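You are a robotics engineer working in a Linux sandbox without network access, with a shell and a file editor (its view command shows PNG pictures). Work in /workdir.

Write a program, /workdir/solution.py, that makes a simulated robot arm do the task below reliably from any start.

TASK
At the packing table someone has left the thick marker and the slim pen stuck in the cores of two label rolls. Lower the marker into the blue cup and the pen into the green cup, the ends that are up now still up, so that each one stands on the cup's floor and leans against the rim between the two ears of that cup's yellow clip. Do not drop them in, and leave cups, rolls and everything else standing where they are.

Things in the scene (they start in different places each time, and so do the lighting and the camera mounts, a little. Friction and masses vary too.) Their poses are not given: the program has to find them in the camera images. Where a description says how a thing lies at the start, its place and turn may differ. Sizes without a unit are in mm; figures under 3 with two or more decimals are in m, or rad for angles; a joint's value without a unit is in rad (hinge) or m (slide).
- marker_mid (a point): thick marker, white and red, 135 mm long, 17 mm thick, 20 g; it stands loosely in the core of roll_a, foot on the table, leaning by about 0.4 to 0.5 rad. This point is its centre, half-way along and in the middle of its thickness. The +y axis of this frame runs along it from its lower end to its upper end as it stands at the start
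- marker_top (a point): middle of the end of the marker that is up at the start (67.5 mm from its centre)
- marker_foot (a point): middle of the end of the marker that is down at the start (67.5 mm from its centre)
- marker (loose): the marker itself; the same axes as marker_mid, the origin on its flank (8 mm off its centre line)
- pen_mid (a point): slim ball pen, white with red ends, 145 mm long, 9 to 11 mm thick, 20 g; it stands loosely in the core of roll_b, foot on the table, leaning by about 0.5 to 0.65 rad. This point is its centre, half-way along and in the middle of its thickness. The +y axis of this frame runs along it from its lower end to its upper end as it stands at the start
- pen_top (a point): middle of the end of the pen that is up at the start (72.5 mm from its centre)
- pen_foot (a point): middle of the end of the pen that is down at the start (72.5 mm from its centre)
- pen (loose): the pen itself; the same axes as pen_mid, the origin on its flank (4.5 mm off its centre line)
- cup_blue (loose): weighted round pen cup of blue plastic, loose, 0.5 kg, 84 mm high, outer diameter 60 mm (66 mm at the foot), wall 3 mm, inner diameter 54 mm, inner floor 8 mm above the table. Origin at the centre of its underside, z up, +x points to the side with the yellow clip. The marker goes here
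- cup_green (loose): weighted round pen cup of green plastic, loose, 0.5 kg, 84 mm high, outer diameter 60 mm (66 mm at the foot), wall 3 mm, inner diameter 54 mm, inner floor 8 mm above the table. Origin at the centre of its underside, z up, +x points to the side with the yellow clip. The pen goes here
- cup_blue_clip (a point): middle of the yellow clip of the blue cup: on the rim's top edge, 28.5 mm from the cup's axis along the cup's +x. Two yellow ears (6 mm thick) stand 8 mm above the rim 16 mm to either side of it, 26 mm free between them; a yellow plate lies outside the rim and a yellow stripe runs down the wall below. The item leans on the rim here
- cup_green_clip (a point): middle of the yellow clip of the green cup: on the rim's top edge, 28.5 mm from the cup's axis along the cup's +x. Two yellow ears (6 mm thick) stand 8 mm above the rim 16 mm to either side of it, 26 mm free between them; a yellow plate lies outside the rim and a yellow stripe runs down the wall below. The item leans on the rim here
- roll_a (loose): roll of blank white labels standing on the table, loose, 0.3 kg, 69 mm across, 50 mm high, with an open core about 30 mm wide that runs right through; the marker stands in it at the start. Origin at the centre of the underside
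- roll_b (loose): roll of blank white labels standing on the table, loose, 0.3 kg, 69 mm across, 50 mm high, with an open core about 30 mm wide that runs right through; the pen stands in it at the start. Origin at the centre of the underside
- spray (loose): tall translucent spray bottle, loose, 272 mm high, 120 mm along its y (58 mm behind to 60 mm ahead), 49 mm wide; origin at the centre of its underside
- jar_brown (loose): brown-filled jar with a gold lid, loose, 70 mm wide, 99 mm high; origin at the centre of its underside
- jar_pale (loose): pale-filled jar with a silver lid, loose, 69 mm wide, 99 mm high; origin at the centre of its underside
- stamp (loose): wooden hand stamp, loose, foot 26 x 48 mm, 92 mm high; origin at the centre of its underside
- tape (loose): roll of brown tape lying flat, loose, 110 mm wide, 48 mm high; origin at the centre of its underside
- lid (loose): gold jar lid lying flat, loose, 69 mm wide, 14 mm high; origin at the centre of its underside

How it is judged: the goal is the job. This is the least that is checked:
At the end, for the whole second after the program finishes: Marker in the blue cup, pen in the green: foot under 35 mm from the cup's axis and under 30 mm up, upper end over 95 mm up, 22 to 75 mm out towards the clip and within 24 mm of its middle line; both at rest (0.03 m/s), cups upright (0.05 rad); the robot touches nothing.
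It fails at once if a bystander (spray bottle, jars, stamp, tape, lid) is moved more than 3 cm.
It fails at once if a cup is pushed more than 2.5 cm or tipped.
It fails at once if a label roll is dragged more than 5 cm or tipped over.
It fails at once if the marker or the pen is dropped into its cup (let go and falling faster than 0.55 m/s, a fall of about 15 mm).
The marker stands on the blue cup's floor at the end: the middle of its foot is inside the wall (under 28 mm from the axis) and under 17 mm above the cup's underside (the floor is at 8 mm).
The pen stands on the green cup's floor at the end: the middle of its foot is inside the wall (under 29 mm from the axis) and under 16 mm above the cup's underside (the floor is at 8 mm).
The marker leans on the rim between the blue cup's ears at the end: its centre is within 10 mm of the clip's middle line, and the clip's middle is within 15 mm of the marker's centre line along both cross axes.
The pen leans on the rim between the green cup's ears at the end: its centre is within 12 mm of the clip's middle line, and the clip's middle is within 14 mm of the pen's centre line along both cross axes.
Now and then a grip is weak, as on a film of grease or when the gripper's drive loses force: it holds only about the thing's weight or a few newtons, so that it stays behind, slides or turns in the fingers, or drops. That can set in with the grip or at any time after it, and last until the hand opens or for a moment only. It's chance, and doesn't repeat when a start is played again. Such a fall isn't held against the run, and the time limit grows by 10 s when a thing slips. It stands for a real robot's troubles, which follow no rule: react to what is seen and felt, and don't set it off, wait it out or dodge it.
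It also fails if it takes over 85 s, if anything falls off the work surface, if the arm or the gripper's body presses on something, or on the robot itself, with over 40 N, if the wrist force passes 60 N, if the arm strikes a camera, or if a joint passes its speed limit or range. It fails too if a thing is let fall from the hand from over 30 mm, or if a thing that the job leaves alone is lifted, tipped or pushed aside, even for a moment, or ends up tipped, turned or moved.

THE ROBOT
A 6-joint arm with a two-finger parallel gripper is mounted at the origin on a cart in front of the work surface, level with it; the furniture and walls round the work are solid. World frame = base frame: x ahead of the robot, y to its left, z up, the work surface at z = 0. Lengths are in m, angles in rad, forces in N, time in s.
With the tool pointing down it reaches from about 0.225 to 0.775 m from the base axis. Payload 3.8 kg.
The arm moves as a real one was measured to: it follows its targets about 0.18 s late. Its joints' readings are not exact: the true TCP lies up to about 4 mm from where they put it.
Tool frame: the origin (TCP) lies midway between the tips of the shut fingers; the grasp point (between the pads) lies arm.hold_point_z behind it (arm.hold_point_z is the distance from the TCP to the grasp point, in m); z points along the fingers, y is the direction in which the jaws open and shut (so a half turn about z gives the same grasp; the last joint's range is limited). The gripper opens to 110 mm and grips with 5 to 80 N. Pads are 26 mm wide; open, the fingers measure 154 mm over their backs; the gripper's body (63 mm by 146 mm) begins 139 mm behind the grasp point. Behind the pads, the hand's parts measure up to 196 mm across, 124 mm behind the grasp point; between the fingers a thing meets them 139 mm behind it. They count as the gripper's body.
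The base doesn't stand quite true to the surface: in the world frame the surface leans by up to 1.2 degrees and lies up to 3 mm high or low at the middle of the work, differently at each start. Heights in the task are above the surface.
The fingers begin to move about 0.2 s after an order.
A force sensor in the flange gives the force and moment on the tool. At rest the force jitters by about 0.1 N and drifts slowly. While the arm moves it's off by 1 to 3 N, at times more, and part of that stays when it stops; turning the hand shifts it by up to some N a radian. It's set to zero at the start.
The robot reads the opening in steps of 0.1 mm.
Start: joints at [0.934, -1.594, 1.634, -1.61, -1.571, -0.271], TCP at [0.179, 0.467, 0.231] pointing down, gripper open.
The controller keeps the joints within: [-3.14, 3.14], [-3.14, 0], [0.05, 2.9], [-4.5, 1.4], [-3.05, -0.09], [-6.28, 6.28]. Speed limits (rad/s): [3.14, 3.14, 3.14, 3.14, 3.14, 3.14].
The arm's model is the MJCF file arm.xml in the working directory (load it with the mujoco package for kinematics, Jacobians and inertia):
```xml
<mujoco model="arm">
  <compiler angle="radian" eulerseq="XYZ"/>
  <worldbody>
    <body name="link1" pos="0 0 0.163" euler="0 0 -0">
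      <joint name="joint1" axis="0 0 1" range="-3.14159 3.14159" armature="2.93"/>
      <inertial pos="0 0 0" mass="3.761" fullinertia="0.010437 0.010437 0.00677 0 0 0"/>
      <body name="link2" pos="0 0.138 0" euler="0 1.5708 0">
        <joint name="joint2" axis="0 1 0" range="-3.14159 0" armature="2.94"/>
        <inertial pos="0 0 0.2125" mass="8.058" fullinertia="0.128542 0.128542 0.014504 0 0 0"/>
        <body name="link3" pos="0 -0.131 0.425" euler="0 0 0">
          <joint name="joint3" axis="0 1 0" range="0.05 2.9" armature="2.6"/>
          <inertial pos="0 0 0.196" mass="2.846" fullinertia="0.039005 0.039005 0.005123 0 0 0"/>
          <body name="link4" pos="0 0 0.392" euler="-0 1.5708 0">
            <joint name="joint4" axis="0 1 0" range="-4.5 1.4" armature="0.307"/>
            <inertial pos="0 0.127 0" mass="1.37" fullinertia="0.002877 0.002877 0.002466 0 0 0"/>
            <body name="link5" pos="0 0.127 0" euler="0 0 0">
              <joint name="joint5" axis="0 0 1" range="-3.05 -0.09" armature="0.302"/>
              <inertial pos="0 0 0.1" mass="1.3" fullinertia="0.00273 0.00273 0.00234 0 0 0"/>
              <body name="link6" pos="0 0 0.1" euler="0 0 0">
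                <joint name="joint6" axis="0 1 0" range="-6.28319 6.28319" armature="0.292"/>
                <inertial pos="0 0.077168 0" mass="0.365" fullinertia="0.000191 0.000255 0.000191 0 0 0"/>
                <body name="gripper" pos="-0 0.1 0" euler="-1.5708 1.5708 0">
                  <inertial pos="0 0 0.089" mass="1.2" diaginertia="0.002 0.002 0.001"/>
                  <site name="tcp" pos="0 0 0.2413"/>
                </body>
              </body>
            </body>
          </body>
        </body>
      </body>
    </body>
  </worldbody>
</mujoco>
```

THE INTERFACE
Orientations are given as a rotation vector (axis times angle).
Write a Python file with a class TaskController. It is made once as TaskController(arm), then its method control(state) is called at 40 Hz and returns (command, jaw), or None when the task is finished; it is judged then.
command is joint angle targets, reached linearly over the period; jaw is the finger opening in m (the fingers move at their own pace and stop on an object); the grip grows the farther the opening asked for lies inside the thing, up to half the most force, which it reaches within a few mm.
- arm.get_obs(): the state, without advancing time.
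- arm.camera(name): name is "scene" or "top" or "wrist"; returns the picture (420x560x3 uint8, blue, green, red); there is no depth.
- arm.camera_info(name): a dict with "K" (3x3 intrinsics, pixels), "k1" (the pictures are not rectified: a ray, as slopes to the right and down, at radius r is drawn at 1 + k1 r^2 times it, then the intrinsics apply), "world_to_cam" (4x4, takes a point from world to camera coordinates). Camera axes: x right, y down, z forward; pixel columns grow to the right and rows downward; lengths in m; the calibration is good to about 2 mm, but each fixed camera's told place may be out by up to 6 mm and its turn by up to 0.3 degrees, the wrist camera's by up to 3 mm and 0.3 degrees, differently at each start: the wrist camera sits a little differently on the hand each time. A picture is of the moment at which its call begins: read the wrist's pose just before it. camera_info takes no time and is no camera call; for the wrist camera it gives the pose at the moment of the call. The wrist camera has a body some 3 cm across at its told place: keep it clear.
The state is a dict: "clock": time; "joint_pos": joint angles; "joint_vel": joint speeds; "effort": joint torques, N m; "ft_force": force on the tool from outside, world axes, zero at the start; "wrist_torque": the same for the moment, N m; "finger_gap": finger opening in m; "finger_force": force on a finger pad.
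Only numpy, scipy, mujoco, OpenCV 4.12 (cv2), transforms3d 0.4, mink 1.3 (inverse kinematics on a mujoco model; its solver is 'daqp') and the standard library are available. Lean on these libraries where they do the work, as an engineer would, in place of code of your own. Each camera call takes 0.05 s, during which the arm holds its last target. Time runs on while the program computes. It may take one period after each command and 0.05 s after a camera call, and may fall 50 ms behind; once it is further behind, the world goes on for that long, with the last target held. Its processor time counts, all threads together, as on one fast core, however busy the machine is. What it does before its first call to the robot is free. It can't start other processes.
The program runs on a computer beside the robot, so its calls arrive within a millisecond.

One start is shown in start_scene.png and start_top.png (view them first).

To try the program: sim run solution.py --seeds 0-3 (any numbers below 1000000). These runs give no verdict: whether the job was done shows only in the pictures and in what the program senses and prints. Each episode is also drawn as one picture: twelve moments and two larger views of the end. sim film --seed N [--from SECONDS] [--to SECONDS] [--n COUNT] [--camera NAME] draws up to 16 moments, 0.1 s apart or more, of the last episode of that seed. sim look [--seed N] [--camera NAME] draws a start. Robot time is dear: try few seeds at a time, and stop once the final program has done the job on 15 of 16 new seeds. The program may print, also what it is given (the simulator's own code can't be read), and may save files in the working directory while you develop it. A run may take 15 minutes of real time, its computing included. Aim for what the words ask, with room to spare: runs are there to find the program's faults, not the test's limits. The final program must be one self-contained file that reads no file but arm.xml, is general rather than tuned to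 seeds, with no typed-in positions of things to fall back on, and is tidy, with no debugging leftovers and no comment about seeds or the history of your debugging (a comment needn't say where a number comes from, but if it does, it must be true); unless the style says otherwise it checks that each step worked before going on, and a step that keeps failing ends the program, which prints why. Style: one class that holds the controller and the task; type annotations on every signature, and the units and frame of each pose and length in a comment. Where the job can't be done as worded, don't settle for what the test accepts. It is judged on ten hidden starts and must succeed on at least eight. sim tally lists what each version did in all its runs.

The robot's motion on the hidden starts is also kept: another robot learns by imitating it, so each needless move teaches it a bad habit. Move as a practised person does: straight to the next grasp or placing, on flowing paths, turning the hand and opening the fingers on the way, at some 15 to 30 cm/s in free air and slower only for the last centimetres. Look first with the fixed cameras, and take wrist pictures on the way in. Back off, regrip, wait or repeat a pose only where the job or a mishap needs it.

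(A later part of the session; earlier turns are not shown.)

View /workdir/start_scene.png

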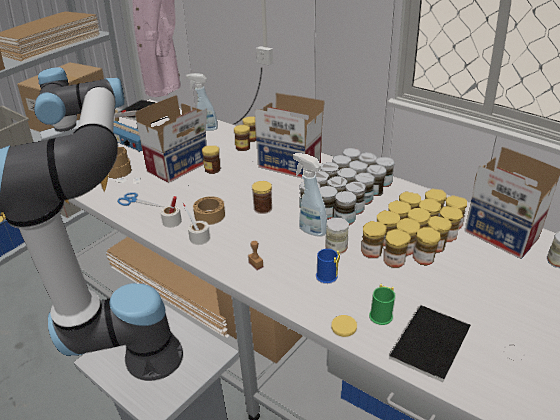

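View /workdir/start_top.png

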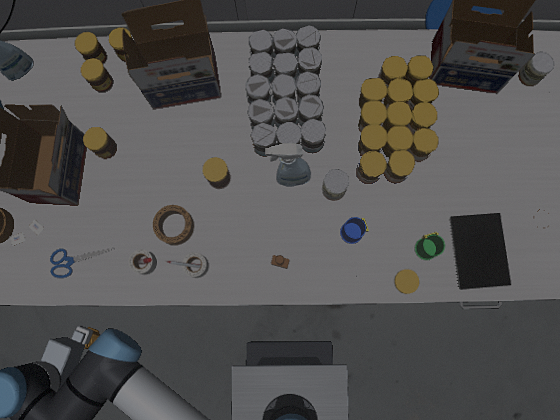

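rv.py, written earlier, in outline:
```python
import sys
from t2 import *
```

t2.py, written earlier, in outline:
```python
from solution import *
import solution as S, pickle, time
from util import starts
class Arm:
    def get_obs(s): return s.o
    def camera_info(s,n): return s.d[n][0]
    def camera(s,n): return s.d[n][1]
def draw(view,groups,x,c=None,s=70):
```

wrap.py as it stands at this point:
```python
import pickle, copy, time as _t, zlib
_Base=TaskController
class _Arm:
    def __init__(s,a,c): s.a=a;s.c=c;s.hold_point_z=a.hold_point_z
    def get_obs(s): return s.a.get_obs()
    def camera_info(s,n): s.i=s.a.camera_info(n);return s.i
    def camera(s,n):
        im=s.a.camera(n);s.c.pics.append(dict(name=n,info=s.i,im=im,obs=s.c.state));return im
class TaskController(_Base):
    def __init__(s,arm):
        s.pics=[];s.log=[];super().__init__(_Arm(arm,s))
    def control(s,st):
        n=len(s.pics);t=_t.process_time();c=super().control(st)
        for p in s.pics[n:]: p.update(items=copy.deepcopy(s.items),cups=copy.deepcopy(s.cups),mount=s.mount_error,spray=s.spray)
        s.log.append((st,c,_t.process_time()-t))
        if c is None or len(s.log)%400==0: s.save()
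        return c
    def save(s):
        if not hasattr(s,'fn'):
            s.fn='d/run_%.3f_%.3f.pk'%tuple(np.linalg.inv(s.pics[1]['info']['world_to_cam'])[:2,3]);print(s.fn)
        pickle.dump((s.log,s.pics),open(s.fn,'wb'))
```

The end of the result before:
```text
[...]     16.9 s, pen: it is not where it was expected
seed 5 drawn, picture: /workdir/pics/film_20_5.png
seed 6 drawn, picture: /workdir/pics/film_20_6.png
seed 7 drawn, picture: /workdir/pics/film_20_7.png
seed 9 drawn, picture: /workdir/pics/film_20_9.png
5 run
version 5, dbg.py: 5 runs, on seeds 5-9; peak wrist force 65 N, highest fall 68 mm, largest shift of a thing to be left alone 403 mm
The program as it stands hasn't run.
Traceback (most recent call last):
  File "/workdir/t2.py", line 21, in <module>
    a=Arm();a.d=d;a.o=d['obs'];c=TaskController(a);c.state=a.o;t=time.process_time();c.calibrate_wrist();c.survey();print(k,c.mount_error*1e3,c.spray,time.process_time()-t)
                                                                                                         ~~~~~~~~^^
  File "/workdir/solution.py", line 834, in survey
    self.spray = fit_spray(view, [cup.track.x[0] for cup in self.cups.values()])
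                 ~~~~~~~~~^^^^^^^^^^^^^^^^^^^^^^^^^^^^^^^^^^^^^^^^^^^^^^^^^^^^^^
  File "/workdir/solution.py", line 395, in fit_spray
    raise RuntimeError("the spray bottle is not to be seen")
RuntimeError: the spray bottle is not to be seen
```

```bash
cd /workdir; L=1 python rv.py d/run_0.292_0.011.pk > o.txt; grep tcp o.txt; grep -v tcp o.txt | awk '($1>7.9&&$1<11.5&&NR%3==0)'; sim film --seed 9 --from 7 --to 17.1 --n 16 --camera wrist
```

View /workdir/pics/A.png

View /workdir/pics/film_20_9.png

```text
2.03 pen tcp [448.2 375.8 190.9] [492.7 305.5  -1.6 526.3 377.8 119.5 498.9 320.5  -3.1] 0.91
2.33 pen tcp [502.5 357.9 178.3] [492.3 305.9  -1.2 526.8 378.7 119.5 499.4 321.3  -2.8] 0.9
2.61 pen tcp [517.  358.6 144.2] [492.1 306.5  -1.4 526.4 379.1 119.4 499.3 321.7  -3.2] 0.9
2.88 pen tcp [519.7 363.7 102.8] [491.8 306.6  -1.5 526.2 379.3 119.2 499.2 321.8  -3.4] 0.9
6.28 pen tcp [573.7  10.  248. ] held [-74.4  -0.   78.3  17.9  -0.  -33.6] 0 cup [629.6 -97.3   1.6] 0.88 332.0
6.63 pen tcp [638.8 -55.  235. ] held [-74.4  -0.   78.3  17.9  -0.  -33.6] 0 cup [629.9 -97.1   2. ] 0.88 331.0
6.93 pen tcp [ 672.  -104.4  224.9] held [-74.4  -0.   78.3  17.9  -0.  -33.6] 0 cup [630.2 -97.1   1.9] 0.81 332.0
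7.18 pen tcp [ 675.6 -116.   194.8] held [  8.2   0.  124.8  -0.4   0.  -20. ] 0 cup [630.1 -96.9   1.7] 0.79 332.0
7.43 pen tcp [ 669.4 -113.2  150.5] held [-71.7   0.   80.4  17.2   0.  -34.1] 0 cup [630.1 -96.8   1.2] 0.91 332.0
7.958 [ 651.8 -110.7  114.4] [-2.7  4.5  0.7] [-92.7  10.1 -17.5] 5.6 25.5 5.0 2
8.033 [ 651.3 -110.7  114.9] [-3.3  3.9  0.1] [-88.7  16.7 -15.1] 5.6 25.5 5.0 0
8.108 [ 651.2 -110.6  115.6] [-3.5  4.2 -0.1] [-90.2  11.5 -16.8] 5.6 25.5 5.0 0
8.183 [ 651.3 -110.6  116.3] [-3.2  4.3  0.1] [-91.5  11.1 -16.2] 5.6 25.5 5.0 1
8.258 [ 651.5 -110.6  117.1] [-3.1  4.   0.2] [-89.2  14.  -15.4] 5.6 25.5 5.0 0
8.333 [ 651.8 -110.5  117.9] [-3.9  4.3 -0.2] [-87.2  16.6 -14.1] 5.6 25.5 5.0 1
8.408 [ 652.1 -110.5  118.7] [-4.2  4.4 -0.5] [-89.5  21.  -13.2] 5.6 25.5 5.0 0
8.483 [ 652.4 -110.4  119.4] [-3.8  3.9  0. ] [-88.   26.2 -12.2] 5.6 25.5 5.0 1
8.558 [ 652.7 -110.4  120.2] [-4.1  4.2 -0.3] [-86.  29. -10.] 5.6 25.5 5.0 0
8.633 [ 653.  -110.3  121. ] [-4.5  5.  -0.1] [-84.8  34.8  -9.6] 5.6 25.4 5.0 0
8.708 [ 653.3 -110.3  121.8] [-4.7  4.9  0.1] [-86.1  40.1  -5.9] 5.6 25.4 5.0 0
8.783 [ 653.6 -110.2  122.6] [-4.3  4.5  0.2] [-84.2  45.5  -5.4] 5.6 25.4 5.0 0
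8.858 [ 653.9 -110.2  123.3] [-4.1  4.3 -0.1] [-83.   50.4  -2.6] 5.6 25.4 5.0 0
8.933 [ 654.5 -110.1  124. ] [-4.8  4.6  0.1] [-77.5  56.2  -1.1] 5.6 25.4 5.0 0
9.008 [ 655.4 -110.   124.5] [-5.1  4.5 -0.4] [-77.3  58.7  -1. ] 5.6 25.4 5.0 2
9.083 [ 656.7 -109.8  124.8] [-5.3  4.8  0.4] [-75.5  58.3  -1.9] 5.6 25.4 5.0 0
9.158 [ 658.2 -109.7  124.9] [-4.7  5.   0.7] [-76.6  56.8  -1.2] 5.6 25.4 5.0 0
9.233 [ 659.7 -109.5  124.7] [-4.8  4.2  0.6] [-75.   55.6  -0.2] 5.6 25.4 5.0 1
9.308 [ 660.8 -109.3  124.2] [-5.   4.4  0.4] [-75.1  55.2  -1.8] 5.6 25.4 5.0 0
9.383 [ 661.5 -109.2  123.4] [-5.2  4.6  0.9] [-76.7  57.6  -1.9] 5.6 25.4 5.0 1
9.458 [ 661.9 -109.2  122.5] [-5.2  4.4  0.7] [-75.4  57.1  -0.4] 5.6 25.4 5.0 1
9.533 [ 662.1 -109.1  121.5] [-4.8  4.3  1. ] [-77.4  58.9  -0. ] 5.6 25.4 5.0 0
9.608 [ 662.1 -109.2  120.5] [-5.3  4.6  1. ] [-76.1  59.1  -2. ] 5.6 25.4 5.0 0
9.683 [ 662.2 -109.1  119.4] [-5.3  4.4  0.8] [-75.1  58.1  -1.3] 5.6 25.4 5.0 1
9.758 [ 662.2 -109.1  118.4] [-4.9  4.5  1.4] [-75.8  57.7  -0.4] 5.6 25.4 5.0 2
9.833 [ 662.2 -109.1  117.3] [-5.1  4.4  1.2] [-76.2  60.3  -1.8] 5.6 25.4 5.0 0
9.908 [ 662.2 -109.1  116.3] [-4.3  4.4  1.1] [-77.5  59.   -1.5] 5.6 25.4 5.0 1
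9.983 [ 662.2 -109.1  115.2] [-4.8  4.9  0.8] [-76.2  59.1  -1.1] 5.6 25.4 5.0 0
10.058 [ 662.2 -109.1  114.2] [-5.   4.6  1. ] [-74.9  57.4  -2.4] 5.6 25.4 5.0 0
10.133 [ 662.2 -109.1  113.2] [-4.6  4.4  1.1] [-74.9  58.6  -2.6] 5.6 25.4 5.0 0
10.208 [ 662.2 -109.1  112.1] [-4.8  4.7  1.4] [-76.9  58.7  -2.5] 5.6 25.4 5.0 0
10.283 [ 662.2 -109.1  111. ] [-5.   4.4  1.1] [-76.6  58.6  -3.2] 5.6 25.4 5.0 0
10.358 [ 662.2 -109.1  110. ] [-4.4  4.6  0.4] [-77.3  59.7  -1.3] 5.6 25.4 5.0 0
10.433 [ 662.2 -109.1  109. ] [-4.6  4.3  1. ] [-76.2  57.9  -2.4] 5.6 25.4 5.0 0
10.508 [ 662.2 -109.1  107.9] [-5.1  4.7  0.9] [-75.1  57.7  -1.4] 5.6 25.4 5.0 1
10.583 [ 662.2 -109.1  106.9] [-4.9  4.5  1. ] [-71.5  61.4  -0.7] 5.6 25.4 5.0 0
10.658 [ 662.2 -109.1  105.8] [-5.3  4.6  1.2] [-57.   73.9   5.1] 5.6 25.4 5.0 2
10.733 [ 662.2 -109.1  104.8] [-5.8  5.2  2.7] [-36.7  91.9  13.4] 5.6 25.5 24.4 0
picture: /workdir/pics/part_0_9.png
```

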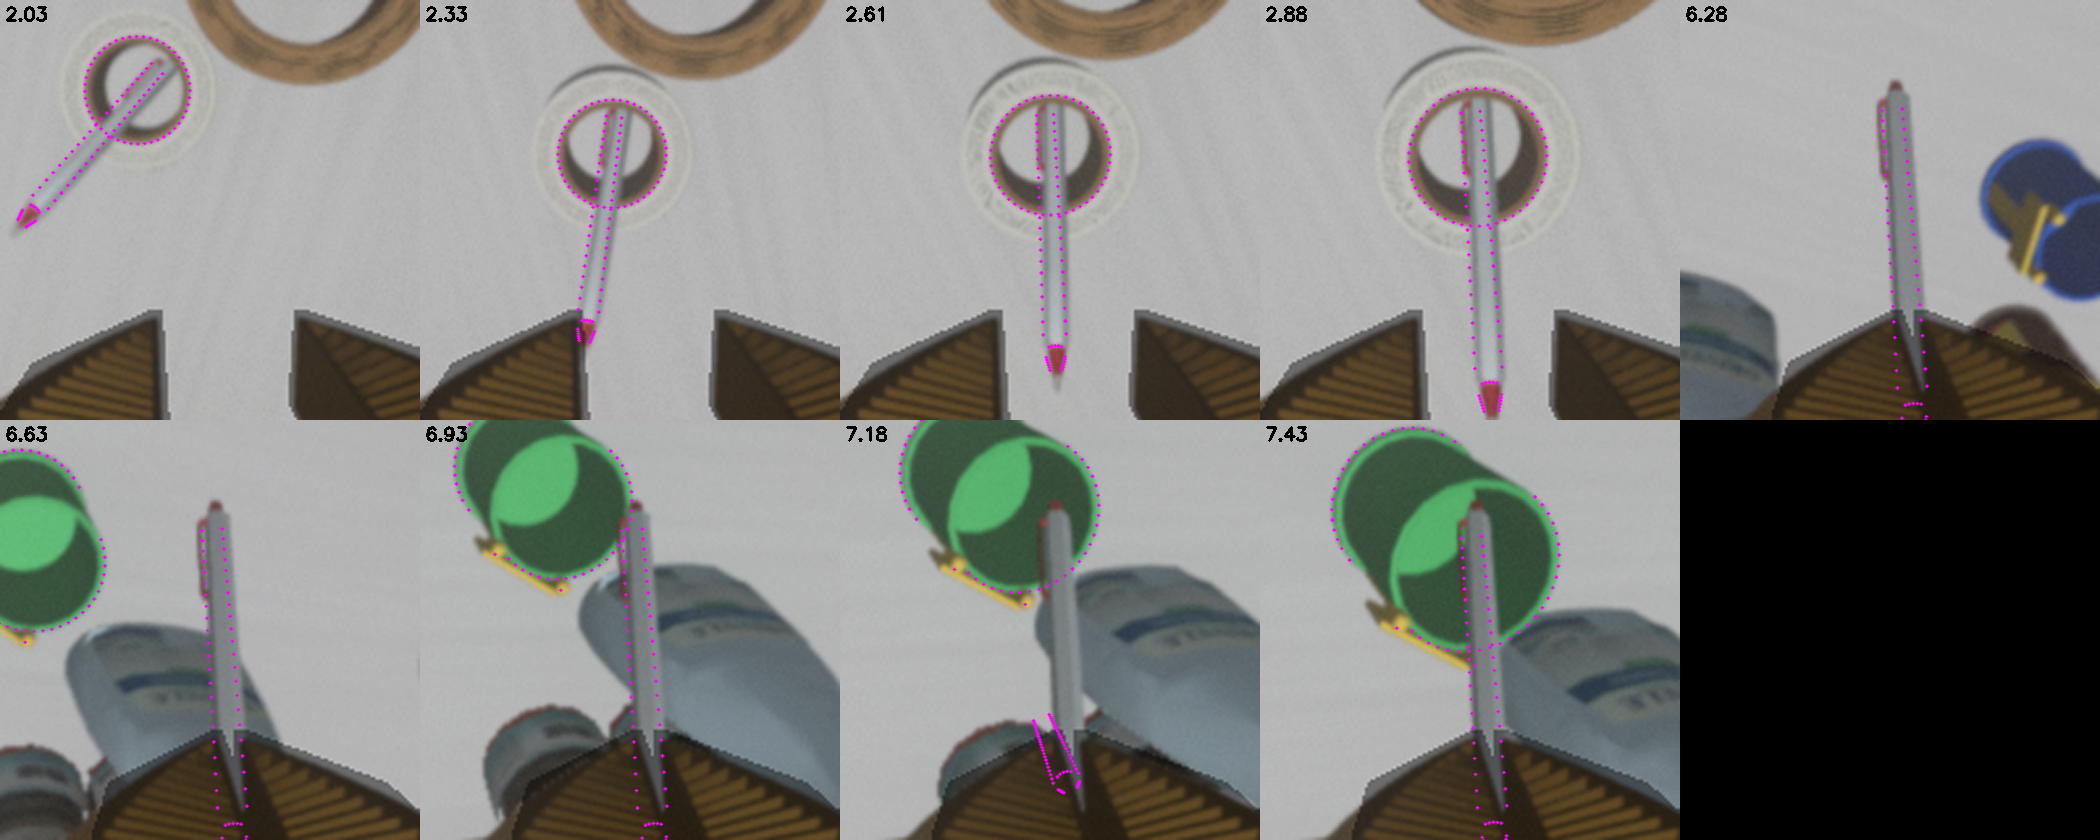

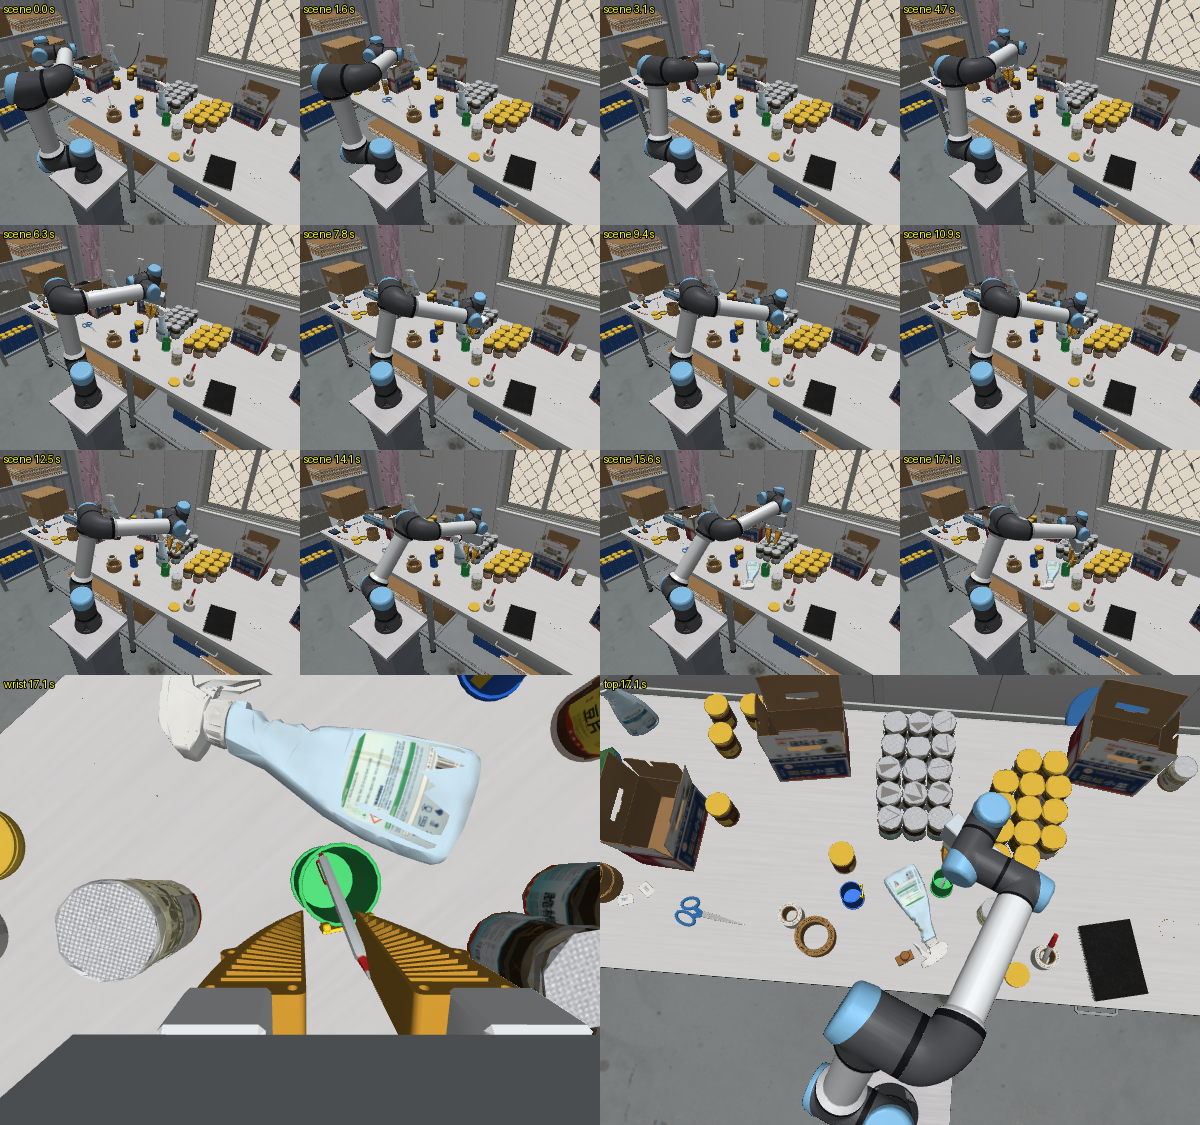

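```bash
cd /workdir; sed -i 's/if c is None or len(s.log)%400==0/if c is None or len(s.log)%100==0/' wrap.py; cat > t5.py <<'E'
from rv import *
import glob
rows=[]
for f in sorted(glob.glob('d/run*')):
  log,pics,V,c=load(f);A=[]
  for p,v in zip(pics,V):
    if p['name']!='wrist' or p['obs']['clock']<1: continue
    it=p['items'][1]
    if p['obs']['finger_force']>1:
        if p['obs']['finger_gap']>.0085: continue
        x=to_world(v.pose,getattr(it,'gripped',it.held.x))
    else:
        x=it.track.x[:2]
        if np.linalg.norm((x[1]-v.pose[:3])[:2])>.12: continue
    P=project(v,np.linspace(x[0]-.1*(x[1]-x[0]),x[1],120));n=unit(P[-1]-P[0])[::-1]*[1,-1]
    S=sample(v.image,P[:,None]+np.arange(-14,14.1,.25)[:,None]*n)
    S=np.clip((S-60)*1.6,0,255).astype('u1');S=cv2.resize(S,None,fx=1,fy=2.5);S[::10,56]=(255,0,255);A.append(S)
  if A: rows.append(np.hstack((A+[0*A[0]]*14)[:14]))
cv2.imwrite('pics/A.png',np.vstack(rows))
E
python t5.py; python rv.py d/run_0.289_-0.005.pk 10 14 | cut -c1-150; cp pics/A.png pics/B.png; python t5.py
```

View /workdir/pics/A.png

View /workdir/pics/B.png

```text
12.55 marker tcp [517.5 254.8 224.6] held [-45.3  -0.1  95.7   7.2  -0.3 -28.6] 0.81 cup [481.8 394.2   0.3] 0.81 82.0
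12.90 marker tcp [500.9 346.9 227.3] held [-45.1  -0.1  95.7   7.4  -0.4 -28.7] 0.78 cup [480.8 392.8   2.4] 0.91 84.0
13.20 marker tcp [490.8 416.8 237.4] held [-44.8  -0.1  95.6   7.7  -0.5 -28.8] 0.89 cup [479.8 392.2   3.3] 0.57 84.0
13.45 marker tcp [485.8 430.9 216.4] held [-44.6  -0.1  95.6   7.8  -0.6 -28.8] 0.93 cup [478.8 391.7   3.8] 0.54 84.0
13.70 marker tcp [483.7 425.1 174.1] held [-44.5  -0.1  95.6   7.9  -0.6 -28.8] 0.96 cup [478.1 391.1   3.9] 0.8 84.0
```

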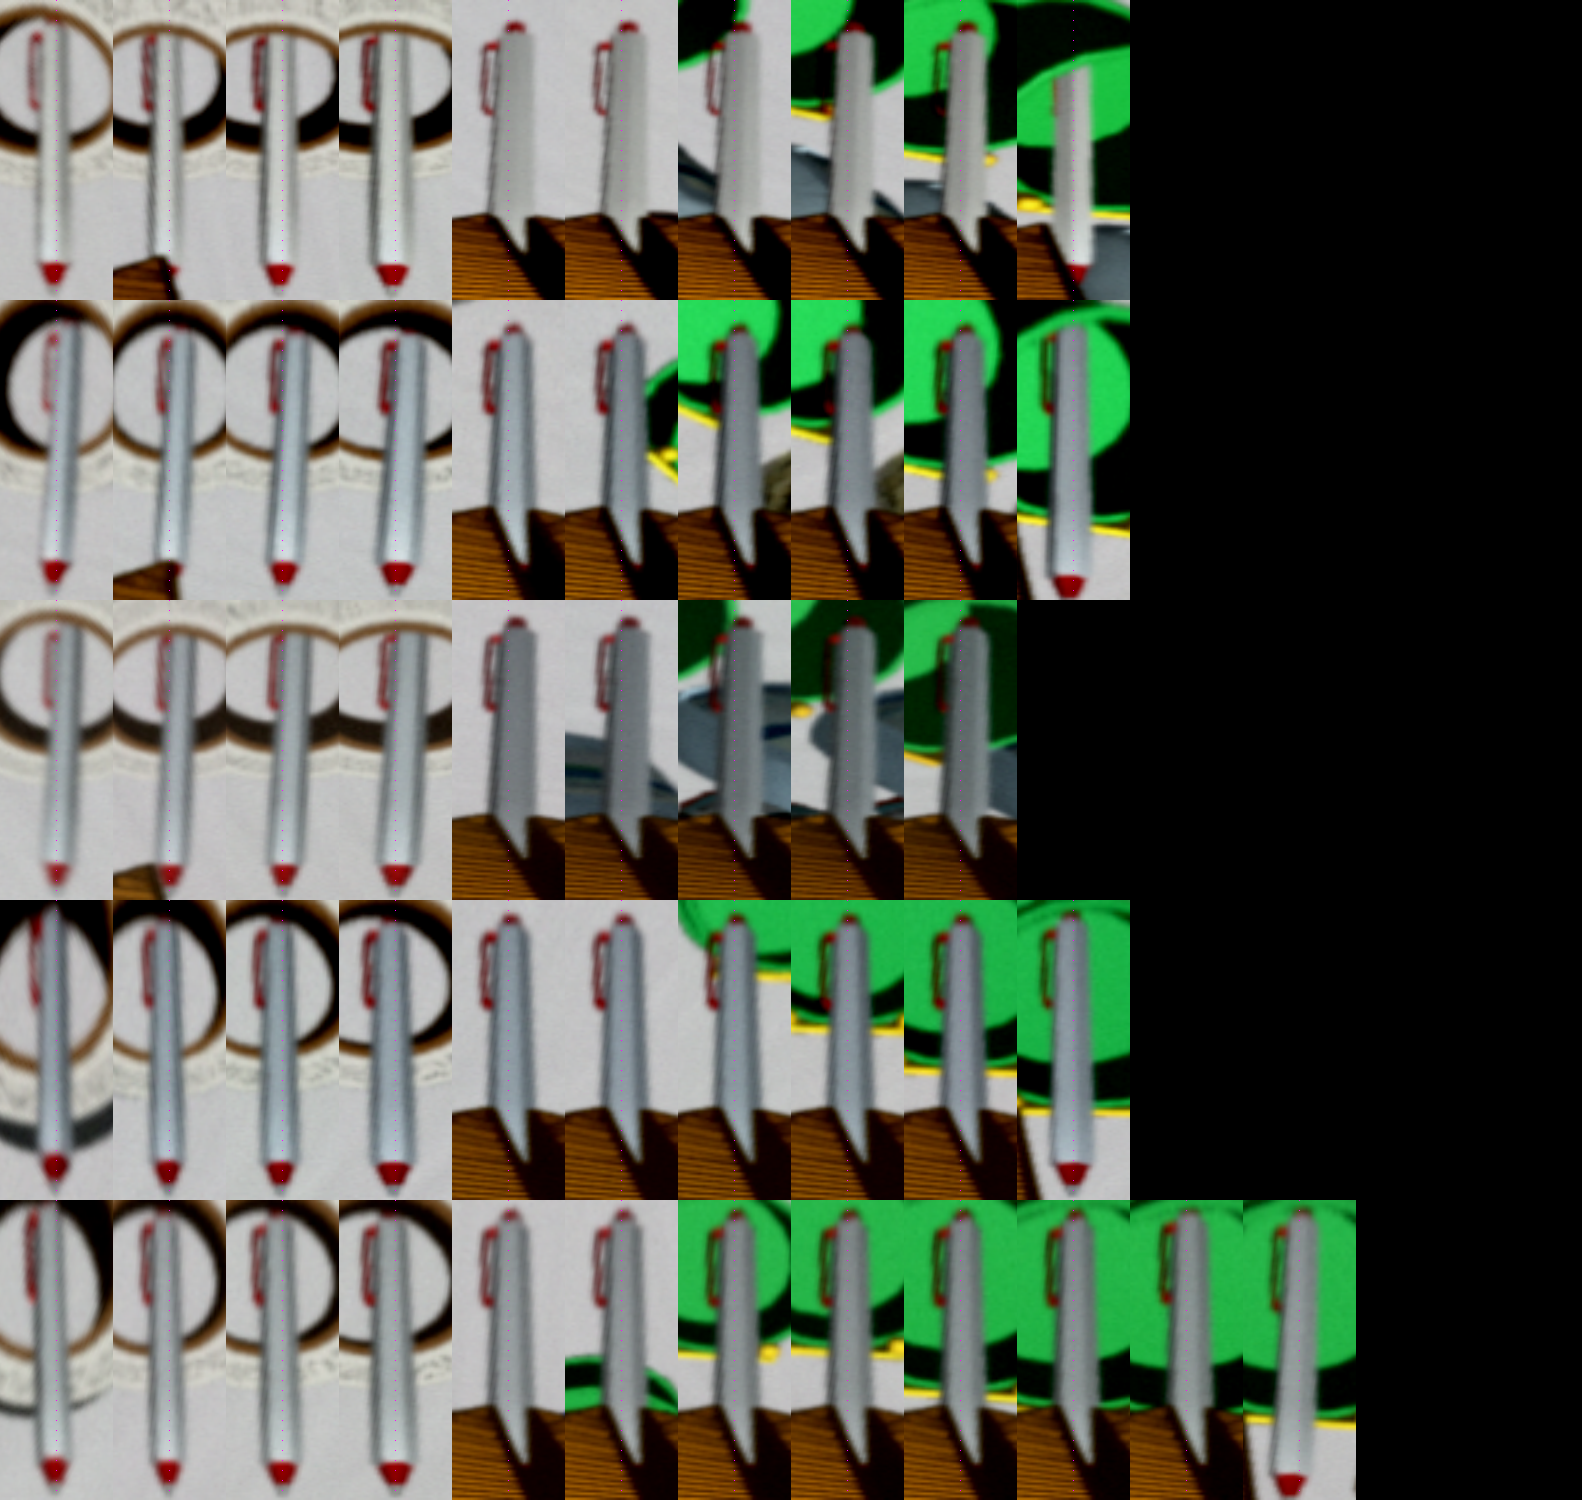

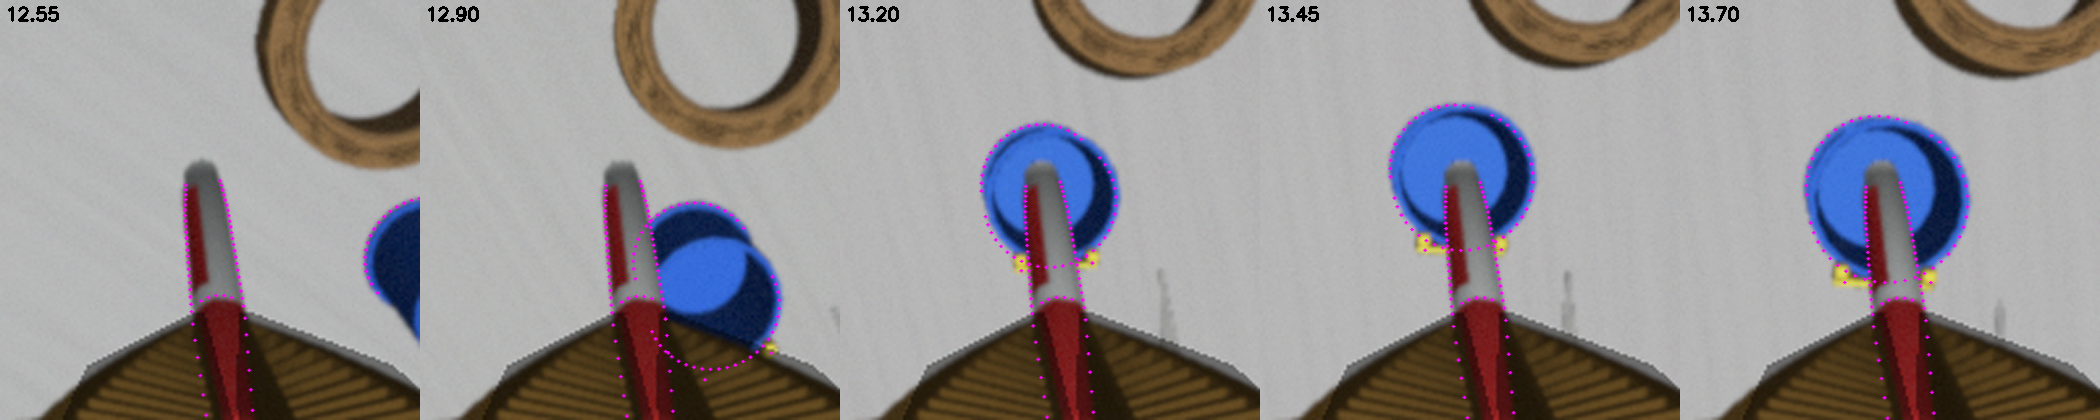

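```bash
cd /workdir; cat > t6.py <<'E'
from t2 import *
A=[]
for k,d in enumerate(starts()):
    a=Arm();a.d=d;a.o=d['obs'];c=TaskController(a);c.state=a.o;v=c.look('top')
    b=cv2.blur(v.image,(3,3));h=hue(b,'spray')
    A.append(np.hstack([np.clip(v.image[120:200,240:330],0,255),255*np.dstack([h]*3)[120:200,240:330]]).astype('u1'))
    m=(h>.3)[150:190,250:320];print(k,np.percentile(b[150:190,250:320][m],50,axis=0),np.median(v.image[200:280,150:400],axis=(0,1)),d['top'][1][200:280,150:400].mean((0,1)))
sheet([cv2.resize(a,None,fx=3,fy=3) for a in A],3)
E
python t6.py
```

View /workdir/pics/A.png

```text
0 [114.72   109.1936  98.871 ] [180. 180. 180.] [115.3606 116.5813 116.4674]
1 [93.2773 88.5246 79.8387] [180.     180.     178.5484] [112.0125 116.7241 118.3929]
2 [86.72   82.56   73.3858] [180.     178.56   178.5827] [114.4503 116.1577 117.7375]
3 [109.9194 104.5455  94.3443] [180. 180. 180.] [115.3115 114.6753 114.4088]
4 [103.75    98.3929  88.1416] [180.     178.3929 178.4071] [105.56   106.0312 106.191 ]
5 [116.4407 113.5345 104.569 ] [180. 180. 180.] [110.6118 110.8831 111.339 ]
6 [109.2982 103.0089  93.6842] [180.     178.4071 178.4211] [106.5906 107.6968 108.8956]
7 [106.6667 100.2632  89.1379] [180.     178.4211 178.4483] [107.5208 109.2155 111.8687]
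8 [78.5    77.4359 68.983 ] [180. 180. 180.] [109.4024 109.4668 109.9608]
9 [97.6991 91.7857 81.4159] [180.     178.3929 178.4071] [106.6158 105.6223 107.074 ]
10 [124.5802 118.8073 109.1729] [180.     178.8991 178.6466] [122.6649 123.7157 125.5811]
11 [95.4545 90.4202 81.1667] [180.  180.  178.5] [111.782  111.4718 111.4764]
```

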